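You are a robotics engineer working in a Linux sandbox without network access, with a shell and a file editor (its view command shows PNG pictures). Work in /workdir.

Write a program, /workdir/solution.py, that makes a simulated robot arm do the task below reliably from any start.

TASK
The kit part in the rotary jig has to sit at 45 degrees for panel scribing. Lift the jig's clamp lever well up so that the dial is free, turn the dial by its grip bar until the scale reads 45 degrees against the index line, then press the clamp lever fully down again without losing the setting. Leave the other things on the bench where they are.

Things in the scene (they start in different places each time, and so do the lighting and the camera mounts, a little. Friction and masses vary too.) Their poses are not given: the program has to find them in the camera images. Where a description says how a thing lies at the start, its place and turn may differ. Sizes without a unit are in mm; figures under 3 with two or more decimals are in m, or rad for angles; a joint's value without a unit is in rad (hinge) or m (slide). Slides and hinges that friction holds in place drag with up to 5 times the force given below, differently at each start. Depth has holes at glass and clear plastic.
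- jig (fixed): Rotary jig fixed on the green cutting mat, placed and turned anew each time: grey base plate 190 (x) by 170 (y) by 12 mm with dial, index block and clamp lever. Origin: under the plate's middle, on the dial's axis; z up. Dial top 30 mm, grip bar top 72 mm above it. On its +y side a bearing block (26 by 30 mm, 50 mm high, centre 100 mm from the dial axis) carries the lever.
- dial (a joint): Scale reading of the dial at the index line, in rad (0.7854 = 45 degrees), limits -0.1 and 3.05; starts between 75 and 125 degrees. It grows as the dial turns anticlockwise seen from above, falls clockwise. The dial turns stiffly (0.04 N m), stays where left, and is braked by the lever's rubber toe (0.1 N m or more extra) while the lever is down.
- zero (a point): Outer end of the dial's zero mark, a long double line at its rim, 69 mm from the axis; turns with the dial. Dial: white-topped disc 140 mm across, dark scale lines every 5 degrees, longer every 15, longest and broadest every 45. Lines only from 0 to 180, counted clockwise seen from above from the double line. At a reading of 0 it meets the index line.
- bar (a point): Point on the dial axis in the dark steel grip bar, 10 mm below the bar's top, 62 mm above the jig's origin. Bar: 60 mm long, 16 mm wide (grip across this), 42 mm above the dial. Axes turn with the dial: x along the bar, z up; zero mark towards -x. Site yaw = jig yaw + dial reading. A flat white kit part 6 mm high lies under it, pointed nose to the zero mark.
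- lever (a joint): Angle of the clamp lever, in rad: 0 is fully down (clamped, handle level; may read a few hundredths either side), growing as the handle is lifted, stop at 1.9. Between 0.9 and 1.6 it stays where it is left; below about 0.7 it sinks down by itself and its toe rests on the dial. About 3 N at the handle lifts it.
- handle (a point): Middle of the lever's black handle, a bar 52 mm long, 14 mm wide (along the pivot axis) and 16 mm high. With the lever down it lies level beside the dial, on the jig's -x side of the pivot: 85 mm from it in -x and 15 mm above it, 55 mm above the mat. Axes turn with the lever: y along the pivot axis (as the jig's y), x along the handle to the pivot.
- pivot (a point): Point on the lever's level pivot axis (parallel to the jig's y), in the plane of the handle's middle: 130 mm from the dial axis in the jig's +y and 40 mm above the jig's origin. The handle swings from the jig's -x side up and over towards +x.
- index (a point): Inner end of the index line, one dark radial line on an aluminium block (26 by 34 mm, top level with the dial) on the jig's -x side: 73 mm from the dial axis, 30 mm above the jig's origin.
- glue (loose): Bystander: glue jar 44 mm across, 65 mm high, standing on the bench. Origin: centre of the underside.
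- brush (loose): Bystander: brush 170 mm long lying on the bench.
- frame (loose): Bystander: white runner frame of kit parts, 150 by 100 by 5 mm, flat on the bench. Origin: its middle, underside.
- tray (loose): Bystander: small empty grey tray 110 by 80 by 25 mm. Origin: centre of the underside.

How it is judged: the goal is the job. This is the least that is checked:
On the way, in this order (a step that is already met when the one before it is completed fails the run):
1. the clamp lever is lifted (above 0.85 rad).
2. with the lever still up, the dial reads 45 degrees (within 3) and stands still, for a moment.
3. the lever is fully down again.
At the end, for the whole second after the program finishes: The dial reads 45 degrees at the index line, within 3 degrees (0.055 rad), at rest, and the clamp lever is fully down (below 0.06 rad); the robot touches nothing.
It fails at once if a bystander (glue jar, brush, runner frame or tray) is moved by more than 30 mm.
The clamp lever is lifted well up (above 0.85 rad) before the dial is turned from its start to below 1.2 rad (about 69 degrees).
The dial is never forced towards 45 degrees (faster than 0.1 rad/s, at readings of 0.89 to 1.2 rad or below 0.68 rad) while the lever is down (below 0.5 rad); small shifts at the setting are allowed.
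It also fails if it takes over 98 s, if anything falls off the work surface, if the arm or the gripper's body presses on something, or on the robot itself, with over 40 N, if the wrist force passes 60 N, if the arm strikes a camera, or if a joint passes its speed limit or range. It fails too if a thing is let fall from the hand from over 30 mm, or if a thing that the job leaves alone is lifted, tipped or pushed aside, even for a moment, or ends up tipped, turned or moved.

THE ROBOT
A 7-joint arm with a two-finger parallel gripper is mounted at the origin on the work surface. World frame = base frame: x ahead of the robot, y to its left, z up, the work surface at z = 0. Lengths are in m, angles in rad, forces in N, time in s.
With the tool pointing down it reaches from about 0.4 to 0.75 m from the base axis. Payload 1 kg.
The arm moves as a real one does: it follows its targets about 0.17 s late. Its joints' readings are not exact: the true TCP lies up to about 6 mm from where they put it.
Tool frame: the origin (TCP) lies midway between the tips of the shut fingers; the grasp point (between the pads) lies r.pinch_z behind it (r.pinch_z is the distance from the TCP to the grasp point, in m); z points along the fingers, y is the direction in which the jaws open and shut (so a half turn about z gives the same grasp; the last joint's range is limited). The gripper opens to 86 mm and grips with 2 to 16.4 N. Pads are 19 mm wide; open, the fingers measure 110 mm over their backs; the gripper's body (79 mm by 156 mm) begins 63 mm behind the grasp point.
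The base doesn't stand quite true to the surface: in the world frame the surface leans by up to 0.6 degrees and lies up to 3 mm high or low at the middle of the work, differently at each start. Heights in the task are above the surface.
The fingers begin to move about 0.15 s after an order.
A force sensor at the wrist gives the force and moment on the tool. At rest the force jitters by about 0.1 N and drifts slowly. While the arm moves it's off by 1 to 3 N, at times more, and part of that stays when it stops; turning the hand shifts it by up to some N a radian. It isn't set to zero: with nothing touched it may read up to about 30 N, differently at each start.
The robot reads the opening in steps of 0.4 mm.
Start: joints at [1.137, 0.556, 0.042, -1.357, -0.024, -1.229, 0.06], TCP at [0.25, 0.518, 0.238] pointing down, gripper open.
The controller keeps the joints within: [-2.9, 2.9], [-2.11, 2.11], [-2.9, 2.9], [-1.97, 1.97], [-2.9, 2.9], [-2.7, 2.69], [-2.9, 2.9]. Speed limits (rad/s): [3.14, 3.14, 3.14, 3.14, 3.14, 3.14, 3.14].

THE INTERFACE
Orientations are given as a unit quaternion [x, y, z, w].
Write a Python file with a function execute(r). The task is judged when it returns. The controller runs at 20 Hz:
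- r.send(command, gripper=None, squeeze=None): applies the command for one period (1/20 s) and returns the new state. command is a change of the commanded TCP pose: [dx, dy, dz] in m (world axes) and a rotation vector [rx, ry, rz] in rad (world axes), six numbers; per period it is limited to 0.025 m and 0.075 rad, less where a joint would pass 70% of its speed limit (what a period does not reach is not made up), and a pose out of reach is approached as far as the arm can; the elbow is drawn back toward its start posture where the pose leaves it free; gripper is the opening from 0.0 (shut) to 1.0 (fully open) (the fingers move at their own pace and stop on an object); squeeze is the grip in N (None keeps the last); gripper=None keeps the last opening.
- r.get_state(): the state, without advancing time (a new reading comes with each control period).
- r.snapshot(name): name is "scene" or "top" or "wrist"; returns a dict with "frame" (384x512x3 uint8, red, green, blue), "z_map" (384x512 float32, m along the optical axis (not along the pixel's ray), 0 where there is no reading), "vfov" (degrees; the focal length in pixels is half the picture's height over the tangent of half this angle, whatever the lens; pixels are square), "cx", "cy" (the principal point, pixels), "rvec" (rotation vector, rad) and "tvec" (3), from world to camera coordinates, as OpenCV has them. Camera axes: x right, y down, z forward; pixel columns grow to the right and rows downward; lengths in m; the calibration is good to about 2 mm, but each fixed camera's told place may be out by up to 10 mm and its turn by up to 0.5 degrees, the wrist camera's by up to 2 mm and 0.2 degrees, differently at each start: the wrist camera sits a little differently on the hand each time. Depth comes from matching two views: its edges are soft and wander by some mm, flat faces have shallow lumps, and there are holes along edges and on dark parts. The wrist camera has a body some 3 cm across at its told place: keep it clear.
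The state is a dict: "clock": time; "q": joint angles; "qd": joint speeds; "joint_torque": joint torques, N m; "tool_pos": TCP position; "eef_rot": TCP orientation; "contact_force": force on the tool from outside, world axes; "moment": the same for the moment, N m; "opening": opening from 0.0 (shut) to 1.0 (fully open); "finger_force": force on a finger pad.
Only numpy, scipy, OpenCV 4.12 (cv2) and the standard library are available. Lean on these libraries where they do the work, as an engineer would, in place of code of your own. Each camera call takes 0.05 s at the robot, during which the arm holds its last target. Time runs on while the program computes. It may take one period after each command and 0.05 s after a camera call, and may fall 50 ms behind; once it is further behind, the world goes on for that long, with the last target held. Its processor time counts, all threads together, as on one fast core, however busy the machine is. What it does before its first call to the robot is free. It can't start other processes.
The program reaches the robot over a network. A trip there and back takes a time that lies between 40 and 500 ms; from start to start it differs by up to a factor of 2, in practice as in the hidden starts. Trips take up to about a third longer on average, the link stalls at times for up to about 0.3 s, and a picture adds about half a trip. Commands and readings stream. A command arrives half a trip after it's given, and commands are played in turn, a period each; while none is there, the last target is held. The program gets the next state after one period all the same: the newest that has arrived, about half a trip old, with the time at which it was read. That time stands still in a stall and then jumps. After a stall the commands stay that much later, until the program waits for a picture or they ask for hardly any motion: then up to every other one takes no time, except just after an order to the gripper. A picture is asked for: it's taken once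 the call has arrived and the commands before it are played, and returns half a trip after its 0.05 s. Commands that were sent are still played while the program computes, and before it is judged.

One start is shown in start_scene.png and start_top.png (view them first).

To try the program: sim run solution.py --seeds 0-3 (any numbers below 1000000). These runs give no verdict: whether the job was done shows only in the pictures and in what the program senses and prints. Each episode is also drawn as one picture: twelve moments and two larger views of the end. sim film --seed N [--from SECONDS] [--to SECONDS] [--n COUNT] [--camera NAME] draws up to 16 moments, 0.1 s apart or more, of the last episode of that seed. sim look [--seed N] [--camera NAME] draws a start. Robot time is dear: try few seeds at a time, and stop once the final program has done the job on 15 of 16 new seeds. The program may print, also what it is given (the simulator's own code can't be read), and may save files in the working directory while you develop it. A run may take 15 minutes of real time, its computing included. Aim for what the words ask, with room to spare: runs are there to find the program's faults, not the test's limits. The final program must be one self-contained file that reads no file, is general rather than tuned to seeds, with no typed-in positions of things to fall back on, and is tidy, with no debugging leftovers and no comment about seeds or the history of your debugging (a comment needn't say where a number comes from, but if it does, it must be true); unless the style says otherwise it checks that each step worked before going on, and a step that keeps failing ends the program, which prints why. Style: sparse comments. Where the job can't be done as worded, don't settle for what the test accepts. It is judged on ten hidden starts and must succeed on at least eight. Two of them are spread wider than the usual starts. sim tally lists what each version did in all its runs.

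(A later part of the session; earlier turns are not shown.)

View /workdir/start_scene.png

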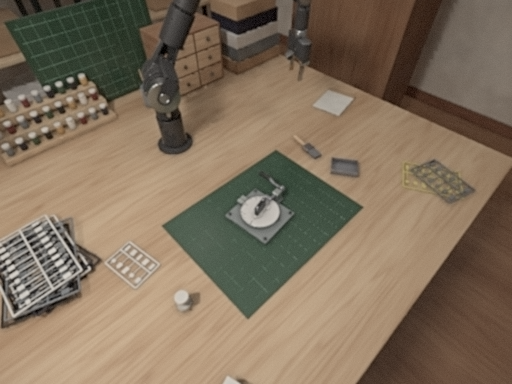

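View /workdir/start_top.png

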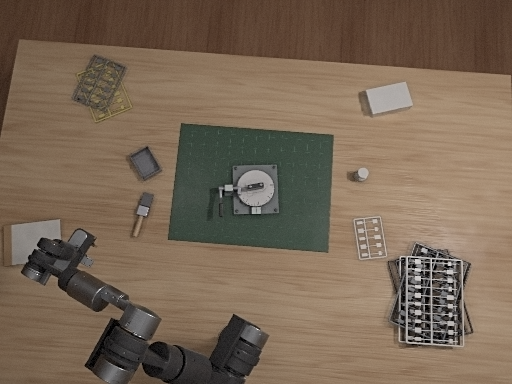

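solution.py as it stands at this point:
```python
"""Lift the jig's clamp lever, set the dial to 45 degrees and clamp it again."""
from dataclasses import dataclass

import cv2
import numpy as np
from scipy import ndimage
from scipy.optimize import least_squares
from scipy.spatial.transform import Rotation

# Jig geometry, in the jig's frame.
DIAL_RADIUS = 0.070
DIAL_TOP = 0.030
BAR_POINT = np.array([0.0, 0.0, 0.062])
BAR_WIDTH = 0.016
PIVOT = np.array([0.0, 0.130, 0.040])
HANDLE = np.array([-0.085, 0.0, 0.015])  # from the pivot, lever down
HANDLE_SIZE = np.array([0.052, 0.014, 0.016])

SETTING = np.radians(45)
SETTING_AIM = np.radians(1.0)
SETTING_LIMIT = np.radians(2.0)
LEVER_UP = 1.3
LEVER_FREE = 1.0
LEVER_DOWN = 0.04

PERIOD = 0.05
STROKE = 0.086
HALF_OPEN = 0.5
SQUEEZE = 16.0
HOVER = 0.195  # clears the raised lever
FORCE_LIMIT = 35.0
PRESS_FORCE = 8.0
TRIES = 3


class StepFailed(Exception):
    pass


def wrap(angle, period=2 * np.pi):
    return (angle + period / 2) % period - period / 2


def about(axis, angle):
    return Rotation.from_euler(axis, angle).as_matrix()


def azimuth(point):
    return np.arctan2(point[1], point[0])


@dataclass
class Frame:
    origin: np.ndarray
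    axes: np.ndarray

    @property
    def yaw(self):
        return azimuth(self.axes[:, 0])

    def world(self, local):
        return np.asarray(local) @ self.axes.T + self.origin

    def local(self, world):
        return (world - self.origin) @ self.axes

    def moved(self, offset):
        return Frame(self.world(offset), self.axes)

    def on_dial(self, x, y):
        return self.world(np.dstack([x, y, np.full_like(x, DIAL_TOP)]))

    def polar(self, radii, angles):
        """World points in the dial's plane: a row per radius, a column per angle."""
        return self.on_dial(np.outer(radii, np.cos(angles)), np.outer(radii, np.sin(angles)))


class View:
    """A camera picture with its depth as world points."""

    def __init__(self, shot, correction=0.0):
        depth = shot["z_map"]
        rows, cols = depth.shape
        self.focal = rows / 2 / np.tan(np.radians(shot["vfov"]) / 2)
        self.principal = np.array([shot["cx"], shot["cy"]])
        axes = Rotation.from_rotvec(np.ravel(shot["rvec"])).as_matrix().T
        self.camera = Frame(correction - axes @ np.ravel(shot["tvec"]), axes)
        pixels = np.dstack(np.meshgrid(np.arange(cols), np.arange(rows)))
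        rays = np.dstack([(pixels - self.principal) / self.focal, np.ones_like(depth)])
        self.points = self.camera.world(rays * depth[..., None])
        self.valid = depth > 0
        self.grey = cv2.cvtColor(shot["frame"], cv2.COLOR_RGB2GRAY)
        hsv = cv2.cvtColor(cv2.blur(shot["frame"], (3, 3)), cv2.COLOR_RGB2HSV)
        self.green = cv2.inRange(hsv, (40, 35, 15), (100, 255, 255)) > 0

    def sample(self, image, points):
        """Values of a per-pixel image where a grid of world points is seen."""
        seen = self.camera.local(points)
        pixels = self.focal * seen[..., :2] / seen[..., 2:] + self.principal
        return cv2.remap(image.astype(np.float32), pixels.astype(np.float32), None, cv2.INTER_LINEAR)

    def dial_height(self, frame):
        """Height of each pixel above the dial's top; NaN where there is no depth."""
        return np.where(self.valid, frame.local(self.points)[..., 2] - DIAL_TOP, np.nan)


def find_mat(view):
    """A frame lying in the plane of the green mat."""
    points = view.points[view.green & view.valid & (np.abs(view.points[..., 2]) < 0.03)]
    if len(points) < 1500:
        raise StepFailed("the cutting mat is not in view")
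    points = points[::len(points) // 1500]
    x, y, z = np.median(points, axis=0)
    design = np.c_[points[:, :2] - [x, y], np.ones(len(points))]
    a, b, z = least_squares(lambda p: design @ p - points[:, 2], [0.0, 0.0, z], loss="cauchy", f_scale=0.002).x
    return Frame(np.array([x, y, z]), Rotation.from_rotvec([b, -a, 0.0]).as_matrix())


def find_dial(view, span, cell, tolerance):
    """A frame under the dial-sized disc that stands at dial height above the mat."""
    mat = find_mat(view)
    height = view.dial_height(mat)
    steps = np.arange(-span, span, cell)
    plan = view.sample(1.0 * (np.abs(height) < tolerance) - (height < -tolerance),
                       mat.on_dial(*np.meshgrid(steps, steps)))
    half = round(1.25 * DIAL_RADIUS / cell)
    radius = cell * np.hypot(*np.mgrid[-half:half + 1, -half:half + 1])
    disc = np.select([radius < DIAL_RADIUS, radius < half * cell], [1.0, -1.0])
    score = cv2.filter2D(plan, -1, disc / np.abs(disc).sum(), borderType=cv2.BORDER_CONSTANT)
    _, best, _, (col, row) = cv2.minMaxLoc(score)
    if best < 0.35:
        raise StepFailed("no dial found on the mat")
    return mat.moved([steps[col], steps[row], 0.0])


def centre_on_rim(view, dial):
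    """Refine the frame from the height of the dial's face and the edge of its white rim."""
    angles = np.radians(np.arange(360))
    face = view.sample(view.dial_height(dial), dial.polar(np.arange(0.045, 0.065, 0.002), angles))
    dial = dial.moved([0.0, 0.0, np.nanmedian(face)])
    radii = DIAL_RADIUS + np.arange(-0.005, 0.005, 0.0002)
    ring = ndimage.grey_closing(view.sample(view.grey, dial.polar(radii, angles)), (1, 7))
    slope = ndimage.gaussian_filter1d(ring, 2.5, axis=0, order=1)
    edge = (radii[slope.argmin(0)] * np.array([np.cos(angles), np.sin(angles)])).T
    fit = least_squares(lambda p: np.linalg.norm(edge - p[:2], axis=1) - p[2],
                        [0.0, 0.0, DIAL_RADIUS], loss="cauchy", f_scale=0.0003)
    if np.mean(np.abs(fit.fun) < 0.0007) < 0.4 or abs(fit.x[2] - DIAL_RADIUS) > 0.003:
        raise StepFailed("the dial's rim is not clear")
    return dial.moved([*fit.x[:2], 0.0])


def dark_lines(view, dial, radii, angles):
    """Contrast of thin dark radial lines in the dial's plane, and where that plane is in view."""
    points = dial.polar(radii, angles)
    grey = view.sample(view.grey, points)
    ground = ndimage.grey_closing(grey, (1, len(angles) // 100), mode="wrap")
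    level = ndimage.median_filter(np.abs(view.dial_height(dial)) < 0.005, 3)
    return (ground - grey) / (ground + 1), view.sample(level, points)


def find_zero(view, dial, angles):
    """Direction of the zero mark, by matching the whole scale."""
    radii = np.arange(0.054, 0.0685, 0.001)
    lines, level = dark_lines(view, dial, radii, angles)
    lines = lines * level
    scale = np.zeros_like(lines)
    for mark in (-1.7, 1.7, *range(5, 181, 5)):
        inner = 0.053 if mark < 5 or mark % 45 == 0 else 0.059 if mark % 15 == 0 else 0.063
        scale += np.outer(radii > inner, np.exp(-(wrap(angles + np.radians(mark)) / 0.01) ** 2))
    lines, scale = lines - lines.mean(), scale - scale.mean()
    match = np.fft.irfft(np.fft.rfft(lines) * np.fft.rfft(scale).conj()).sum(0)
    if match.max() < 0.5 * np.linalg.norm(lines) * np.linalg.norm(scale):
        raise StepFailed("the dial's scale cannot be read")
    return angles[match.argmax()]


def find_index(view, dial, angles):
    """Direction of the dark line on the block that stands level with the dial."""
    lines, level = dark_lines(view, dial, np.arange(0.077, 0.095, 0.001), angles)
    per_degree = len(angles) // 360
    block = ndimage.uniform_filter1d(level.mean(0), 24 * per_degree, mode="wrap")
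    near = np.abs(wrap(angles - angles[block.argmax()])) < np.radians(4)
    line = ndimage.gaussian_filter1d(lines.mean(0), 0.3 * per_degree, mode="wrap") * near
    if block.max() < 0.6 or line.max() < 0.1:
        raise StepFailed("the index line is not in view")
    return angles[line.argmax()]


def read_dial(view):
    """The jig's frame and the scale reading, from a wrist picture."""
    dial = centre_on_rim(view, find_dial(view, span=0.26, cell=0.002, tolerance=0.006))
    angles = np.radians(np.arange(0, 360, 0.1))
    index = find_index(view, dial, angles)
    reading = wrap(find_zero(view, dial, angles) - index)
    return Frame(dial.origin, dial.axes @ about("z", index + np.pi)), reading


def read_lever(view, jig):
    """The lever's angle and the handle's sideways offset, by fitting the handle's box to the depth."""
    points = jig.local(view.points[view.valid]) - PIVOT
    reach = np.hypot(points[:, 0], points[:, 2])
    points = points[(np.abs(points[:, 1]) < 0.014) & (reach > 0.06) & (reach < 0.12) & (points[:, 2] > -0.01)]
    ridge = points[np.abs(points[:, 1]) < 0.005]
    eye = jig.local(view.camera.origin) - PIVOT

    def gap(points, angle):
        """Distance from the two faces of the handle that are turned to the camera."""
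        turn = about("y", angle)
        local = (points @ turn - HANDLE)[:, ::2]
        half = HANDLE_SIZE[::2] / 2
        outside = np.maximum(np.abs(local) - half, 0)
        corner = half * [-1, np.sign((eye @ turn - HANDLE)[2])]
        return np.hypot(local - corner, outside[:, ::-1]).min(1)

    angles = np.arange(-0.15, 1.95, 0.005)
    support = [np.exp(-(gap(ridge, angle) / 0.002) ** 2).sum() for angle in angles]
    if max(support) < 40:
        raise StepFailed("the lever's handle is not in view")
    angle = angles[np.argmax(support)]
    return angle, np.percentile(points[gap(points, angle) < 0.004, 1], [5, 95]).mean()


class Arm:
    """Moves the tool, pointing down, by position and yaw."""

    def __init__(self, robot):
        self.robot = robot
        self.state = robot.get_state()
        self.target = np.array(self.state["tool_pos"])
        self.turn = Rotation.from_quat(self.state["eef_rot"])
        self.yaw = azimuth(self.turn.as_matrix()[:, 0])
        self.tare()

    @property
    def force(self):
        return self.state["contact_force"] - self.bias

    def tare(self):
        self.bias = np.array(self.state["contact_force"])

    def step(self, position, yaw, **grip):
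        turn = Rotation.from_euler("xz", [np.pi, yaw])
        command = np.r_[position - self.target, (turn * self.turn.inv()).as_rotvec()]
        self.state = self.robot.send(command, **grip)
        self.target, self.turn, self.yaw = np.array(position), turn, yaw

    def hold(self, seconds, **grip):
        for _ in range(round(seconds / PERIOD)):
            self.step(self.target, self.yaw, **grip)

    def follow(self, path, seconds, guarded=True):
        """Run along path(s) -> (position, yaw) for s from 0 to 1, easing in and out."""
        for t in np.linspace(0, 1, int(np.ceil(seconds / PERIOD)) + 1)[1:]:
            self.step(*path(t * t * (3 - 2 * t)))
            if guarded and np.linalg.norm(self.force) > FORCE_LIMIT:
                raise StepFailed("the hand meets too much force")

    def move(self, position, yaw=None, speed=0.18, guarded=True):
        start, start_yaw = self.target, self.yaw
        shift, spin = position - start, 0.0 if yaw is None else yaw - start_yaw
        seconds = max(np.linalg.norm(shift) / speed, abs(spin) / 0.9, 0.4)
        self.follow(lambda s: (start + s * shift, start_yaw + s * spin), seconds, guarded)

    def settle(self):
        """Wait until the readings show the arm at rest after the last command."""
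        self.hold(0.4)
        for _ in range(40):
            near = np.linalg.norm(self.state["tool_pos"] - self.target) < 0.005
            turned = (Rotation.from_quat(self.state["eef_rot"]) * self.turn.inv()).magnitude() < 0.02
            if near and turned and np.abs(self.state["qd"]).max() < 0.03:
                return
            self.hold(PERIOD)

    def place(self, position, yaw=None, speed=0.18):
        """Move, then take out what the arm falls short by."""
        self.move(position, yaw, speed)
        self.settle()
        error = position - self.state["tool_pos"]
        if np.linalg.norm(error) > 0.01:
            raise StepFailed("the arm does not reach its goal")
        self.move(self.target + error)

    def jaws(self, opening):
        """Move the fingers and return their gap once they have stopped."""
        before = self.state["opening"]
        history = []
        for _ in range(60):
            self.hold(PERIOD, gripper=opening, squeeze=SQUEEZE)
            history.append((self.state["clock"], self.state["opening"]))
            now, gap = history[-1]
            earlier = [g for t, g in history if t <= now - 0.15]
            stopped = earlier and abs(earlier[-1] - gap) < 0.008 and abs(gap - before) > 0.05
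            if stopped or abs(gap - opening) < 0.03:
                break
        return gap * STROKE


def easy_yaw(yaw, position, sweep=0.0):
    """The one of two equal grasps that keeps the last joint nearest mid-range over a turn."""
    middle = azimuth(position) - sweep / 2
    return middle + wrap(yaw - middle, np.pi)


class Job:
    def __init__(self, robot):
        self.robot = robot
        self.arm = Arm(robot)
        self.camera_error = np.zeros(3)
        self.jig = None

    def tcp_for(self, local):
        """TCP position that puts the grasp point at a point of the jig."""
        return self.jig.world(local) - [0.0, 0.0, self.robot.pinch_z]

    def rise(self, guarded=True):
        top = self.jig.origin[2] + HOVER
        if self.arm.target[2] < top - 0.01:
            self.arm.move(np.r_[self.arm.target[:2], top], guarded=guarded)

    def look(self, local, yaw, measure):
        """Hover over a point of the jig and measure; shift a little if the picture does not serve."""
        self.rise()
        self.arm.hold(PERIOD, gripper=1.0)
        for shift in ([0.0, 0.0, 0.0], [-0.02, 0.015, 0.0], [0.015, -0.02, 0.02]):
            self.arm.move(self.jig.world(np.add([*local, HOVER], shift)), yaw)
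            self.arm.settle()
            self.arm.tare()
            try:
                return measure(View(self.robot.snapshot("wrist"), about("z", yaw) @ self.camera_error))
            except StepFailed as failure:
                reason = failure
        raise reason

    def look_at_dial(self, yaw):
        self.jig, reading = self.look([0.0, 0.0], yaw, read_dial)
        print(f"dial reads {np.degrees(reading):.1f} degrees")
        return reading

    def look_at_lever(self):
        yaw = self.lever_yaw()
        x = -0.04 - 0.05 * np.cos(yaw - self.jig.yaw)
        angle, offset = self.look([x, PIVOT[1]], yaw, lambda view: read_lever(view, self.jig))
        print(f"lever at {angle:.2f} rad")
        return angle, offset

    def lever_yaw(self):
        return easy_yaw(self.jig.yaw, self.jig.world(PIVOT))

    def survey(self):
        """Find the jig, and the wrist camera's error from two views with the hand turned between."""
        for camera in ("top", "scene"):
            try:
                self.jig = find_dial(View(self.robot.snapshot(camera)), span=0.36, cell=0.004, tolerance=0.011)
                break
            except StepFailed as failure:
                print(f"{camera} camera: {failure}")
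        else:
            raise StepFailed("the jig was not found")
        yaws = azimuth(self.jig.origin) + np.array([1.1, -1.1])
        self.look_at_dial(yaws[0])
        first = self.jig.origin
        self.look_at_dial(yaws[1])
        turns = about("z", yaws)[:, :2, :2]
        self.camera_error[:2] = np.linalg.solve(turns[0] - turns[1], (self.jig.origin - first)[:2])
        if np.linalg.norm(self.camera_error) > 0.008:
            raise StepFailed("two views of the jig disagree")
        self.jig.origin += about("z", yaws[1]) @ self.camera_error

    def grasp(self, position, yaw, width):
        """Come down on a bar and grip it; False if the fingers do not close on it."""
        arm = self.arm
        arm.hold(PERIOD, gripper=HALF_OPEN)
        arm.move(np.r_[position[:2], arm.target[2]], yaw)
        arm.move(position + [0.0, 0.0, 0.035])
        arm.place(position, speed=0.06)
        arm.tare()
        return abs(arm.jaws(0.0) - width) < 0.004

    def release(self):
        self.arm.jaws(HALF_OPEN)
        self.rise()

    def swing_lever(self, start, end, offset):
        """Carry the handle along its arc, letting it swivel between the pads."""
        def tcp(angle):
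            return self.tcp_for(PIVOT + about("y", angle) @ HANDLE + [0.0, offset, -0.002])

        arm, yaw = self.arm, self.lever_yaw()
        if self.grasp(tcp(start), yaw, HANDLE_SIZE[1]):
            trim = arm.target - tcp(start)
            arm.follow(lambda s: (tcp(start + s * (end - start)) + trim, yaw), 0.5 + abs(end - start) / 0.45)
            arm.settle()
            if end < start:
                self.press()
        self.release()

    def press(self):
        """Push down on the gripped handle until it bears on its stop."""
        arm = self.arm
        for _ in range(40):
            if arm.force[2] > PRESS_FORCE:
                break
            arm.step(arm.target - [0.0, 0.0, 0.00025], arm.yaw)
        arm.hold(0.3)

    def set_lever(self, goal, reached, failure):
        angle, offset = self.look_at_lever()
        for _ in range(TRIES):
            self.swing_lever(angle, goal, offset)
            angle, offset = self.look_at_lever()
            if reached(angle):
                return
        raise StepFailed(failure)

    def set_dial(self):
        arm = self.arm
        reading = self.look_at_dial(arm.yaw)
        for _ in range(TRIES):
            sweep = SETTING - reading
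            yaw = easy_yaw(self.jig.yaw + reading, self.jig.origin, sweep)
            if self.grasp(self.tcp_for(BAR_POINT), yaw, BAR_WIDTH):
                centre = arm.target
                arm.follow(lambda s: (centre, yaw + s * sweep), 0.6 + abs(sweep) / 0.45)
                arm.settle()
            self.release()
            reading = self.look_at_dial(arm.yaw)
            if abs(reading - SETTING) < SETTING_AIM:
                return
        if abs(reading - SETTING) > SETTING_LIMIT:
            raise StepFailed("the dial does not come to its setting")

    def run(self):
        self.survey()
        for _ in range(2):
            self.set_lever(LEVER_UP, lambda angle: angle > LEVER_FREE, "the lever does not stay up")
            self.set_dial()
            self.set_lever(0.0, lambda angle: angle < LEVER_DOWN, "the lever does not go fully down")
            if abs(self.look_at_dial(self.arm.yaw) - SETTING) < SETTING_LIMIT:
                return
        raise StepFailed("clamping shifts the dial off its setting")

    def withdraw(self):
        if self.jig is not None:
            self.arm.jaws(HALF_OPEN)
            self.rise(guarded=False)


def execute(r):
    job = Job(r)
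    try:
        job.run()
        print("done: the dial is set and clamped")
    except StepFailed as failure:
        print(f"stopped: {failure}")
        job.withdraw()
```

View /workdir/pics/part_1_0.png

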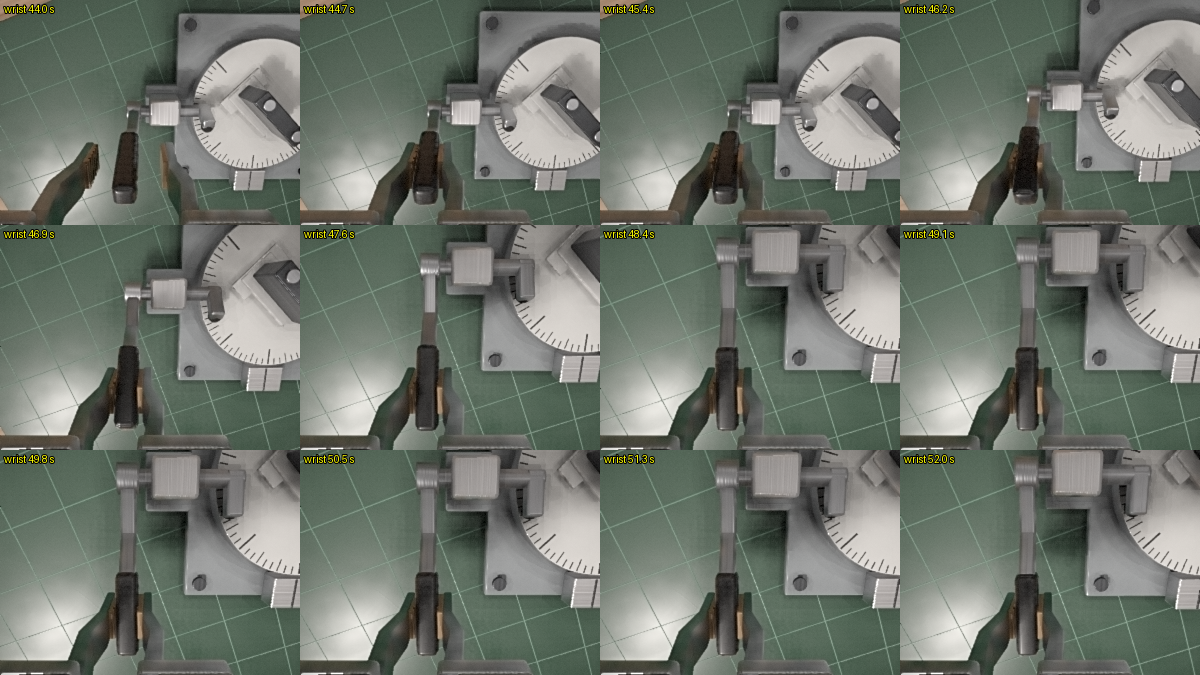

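```bash
cd /workdir; python3 - <<'E'
s=open('solution.py').read()
def rep(a,b):
    global s
    assert s.count(a)==1,a
    s=s.replace(a,b)
def between(a,b,new):
    global s
    i=s.index(a);j=s.index(b,i);s=s[:i]+new+s[j:]
rep('''        self.state = robot.get_state()
        self.target = np.array(self.state["tool_pos"])
        self.turn = Rotation.from_quat(self.state["eef_rot"])
        self.yaw = azimuth(self.turn.as_matrix()[:, 0])
        self.tare()
''','''        self.state = robot.get_state()
        self.target, self.turn = self.pose()
        self.yaw = azimuth(self.turn.as_matrix()[:, 0])
        self.tare()

    def pose(self):
        return np.array(self.state["tool_pos"]), Rotation.from_quat(self.state["eef_rot"])
''')
between('    def settle(self)','    def jaws(','''    def settle(self):
        """Wait until the readings, which arrive late, show the tool at rest."""
        self.hold(0.3)
        for _ in range(12):
            clock, (position, turn) = self.state["clock"], self.pose()
            self.hold(0.15)
            elapsed = self.state["clock"] - clock
            new_position, new_turn = self.pose()
            drift = np.linalg.norm(new_position - position) + 0.2 * (new_turn * turn.inv()).magnitude()
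            if drift < 0.008 * elapsed:
                return

    def arrive(self, position, yaw=None, speed=0.18):
        """Move in free space and stop; the controller drops what it cannot reach, so follow it there."""
        self.move(position, yaw, speed)
        self.settle()
        actual, turn = self.pose()
        if np.linalg.norm(actual - self.target) > 0.008 or (turn * self.turn.inv()).magnitude() > 0.03:
            self.target, self.turn = actual, turn

    def place(self, position, speed):
        """Arrive, then take out what the arm falls short by."""
        for _ in range(TRIES):
            self.arrive(position, speed=speed)
            error = position - self.state["tool_pos"]
            if np.linalg.norm(error) < 0.008:
                self.move(self.target + error)
                return
        raise StepFailed("the arm does not reach its goal")

''')
rep('''            self.arm.move(self.jig.world(np.add([*local, HOVER], shift)), yaw)
            self.arm.settle()
''','''            self.arm.arrive(self.jig.world(np.add([*local, HOVER], shift)), yaw)
''')
rep('''            arm.settle()
            if end < start:
                self.press()
''','''            if end < start:
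                self.press(tcp(end)[2])
            arm.settle()
''')
between('    def press(self)','    def set_lever','''    def press(self, level):
        """Push the gripped handle down until it is below level and bears on its stop."""
        arm = self.arm
        for _ in range(60):
            down = arm.state["tool_pos"][2] < level - 0.002
            if arm.force[2] > (PRESS_FORCE if down else 2 * PRESS_FORCE):
                return
            arm.step(arm.target - [0.0, 0.0, 0.0005], arm.yaw)

''')
rep('PRESS_FORCE = 8.0','PRESS_FORCE = 9.0')
rep('LEVER_DOWN = 0.04','LEVER_DOWN = 0.025')
open('solution.py','w').write(s)
E
cat solution.py harness.txt > dev.py; sim run dev.py --seeds 1-4
```

```text
seed 1: ran (47.53 s, 0.61 s of it while the program computed)
  peaks (forces smoothed over 0.04 s; joint_speed as a share of its limit): {'wrist_N': 20.19, 'joint_speed': 0.48}
  printed:
    dial reads 90.6 degrees
    dial reads 90.5 degrees
    jig [ 0.598 -0.012  0.004] yaw -3 camerr [ 1.6 -1.9  0. ]
    lever at -0.00 rad
    lever at 1.28 rad
    dial reads 90.5 degrees
    dial reads 44.9 degrees
    lever at 1.28 rad
    lever at -0.05 rad
    dial reads 44.6 degrees
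    done: the dial is set and clamped
    data/run_2198595.pkl
seed 2: ran (51.55 s, 0.58 s of it while the program computed)
  peaks (forces smoothed over 0.04 s; joint_speed as a share of its limit): {'wrist_N': 26.43, 'joint_speed': 0.5}
  printed:
    dial reads 104.9 degrees
    dial reads 104.9 degrees
    jig [ 0.565 -0.03   0.003] yaw -30 camerr [2.  0.4 0. ]
    lever at -0.00 rad
    lever at 1.26 rad
    dial reads 104.9 degrees
    dial reads 45.4 degrees
    lever at 1.27 rad
    lever at -0.05 rad
    dial reads 45.1 degrees
    done: the dial is set and clamped
    data/run_2198619.pkl
seed 3: ran (48.48 s, 0.52 s of it while the program computed)
  peaks (forces smoothed over 0.04 s; joint_speed as a share of its limit): {'wrist_N': 23.0, 'joint_speed': 0.47}
  printed:
    dial reads 79.7 degrees
    dial reads 79.8 degrees
    jig [ 0.623 -0.037  0.002] yaw -5 camerr [ 1.1 -0.6  0. ]
    lever at 0.00 rad
    lever at 1.28 rad
    dial reads 79.7 degrees
    dial reads 45.2 degrees
    lever at 1.28 rad
    lever at -0.05 rad
    dial reads 44.9 degrees
    done: the dial is set and clamped
    data/run_2198599.pkl
seed 4: ran (48.27 s, 0.49 s of it while the program computed)
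  peaks (forces smoothed over 0.04 s; joint_speed as a share of its limit): {'wrist_N': 20.38, 'joint_speed': 0.48}
  printed:
    dial reads 105.4 degrees
    dial reads 105.3 degrees
    jig [0.622 0.073 0.003] yaw -14 camerr [ 0.9 -0.5  0. ]
    lever at 0.00 rad
    lever at 1.30 rad
    dial reads 105.3 degrees
    dial reads 45.5 degrees
    lever at 1.30 rad
    lever at -0.05 rad
    dial reads 45.3 degrees
    done: the dial is set and clamped
    data/run_2198606.pkl
seed 1 drawn, picture: /workdir/pics/film_6_1.png
seed 2 drawn, picture: /workdir/pics/film_6_2.png
seed 3 drawn, picture: /workdir/pics/film_6_3.png
seed 4 drawn, picture: /workdir/pics/film_6_4.png
4 run
```

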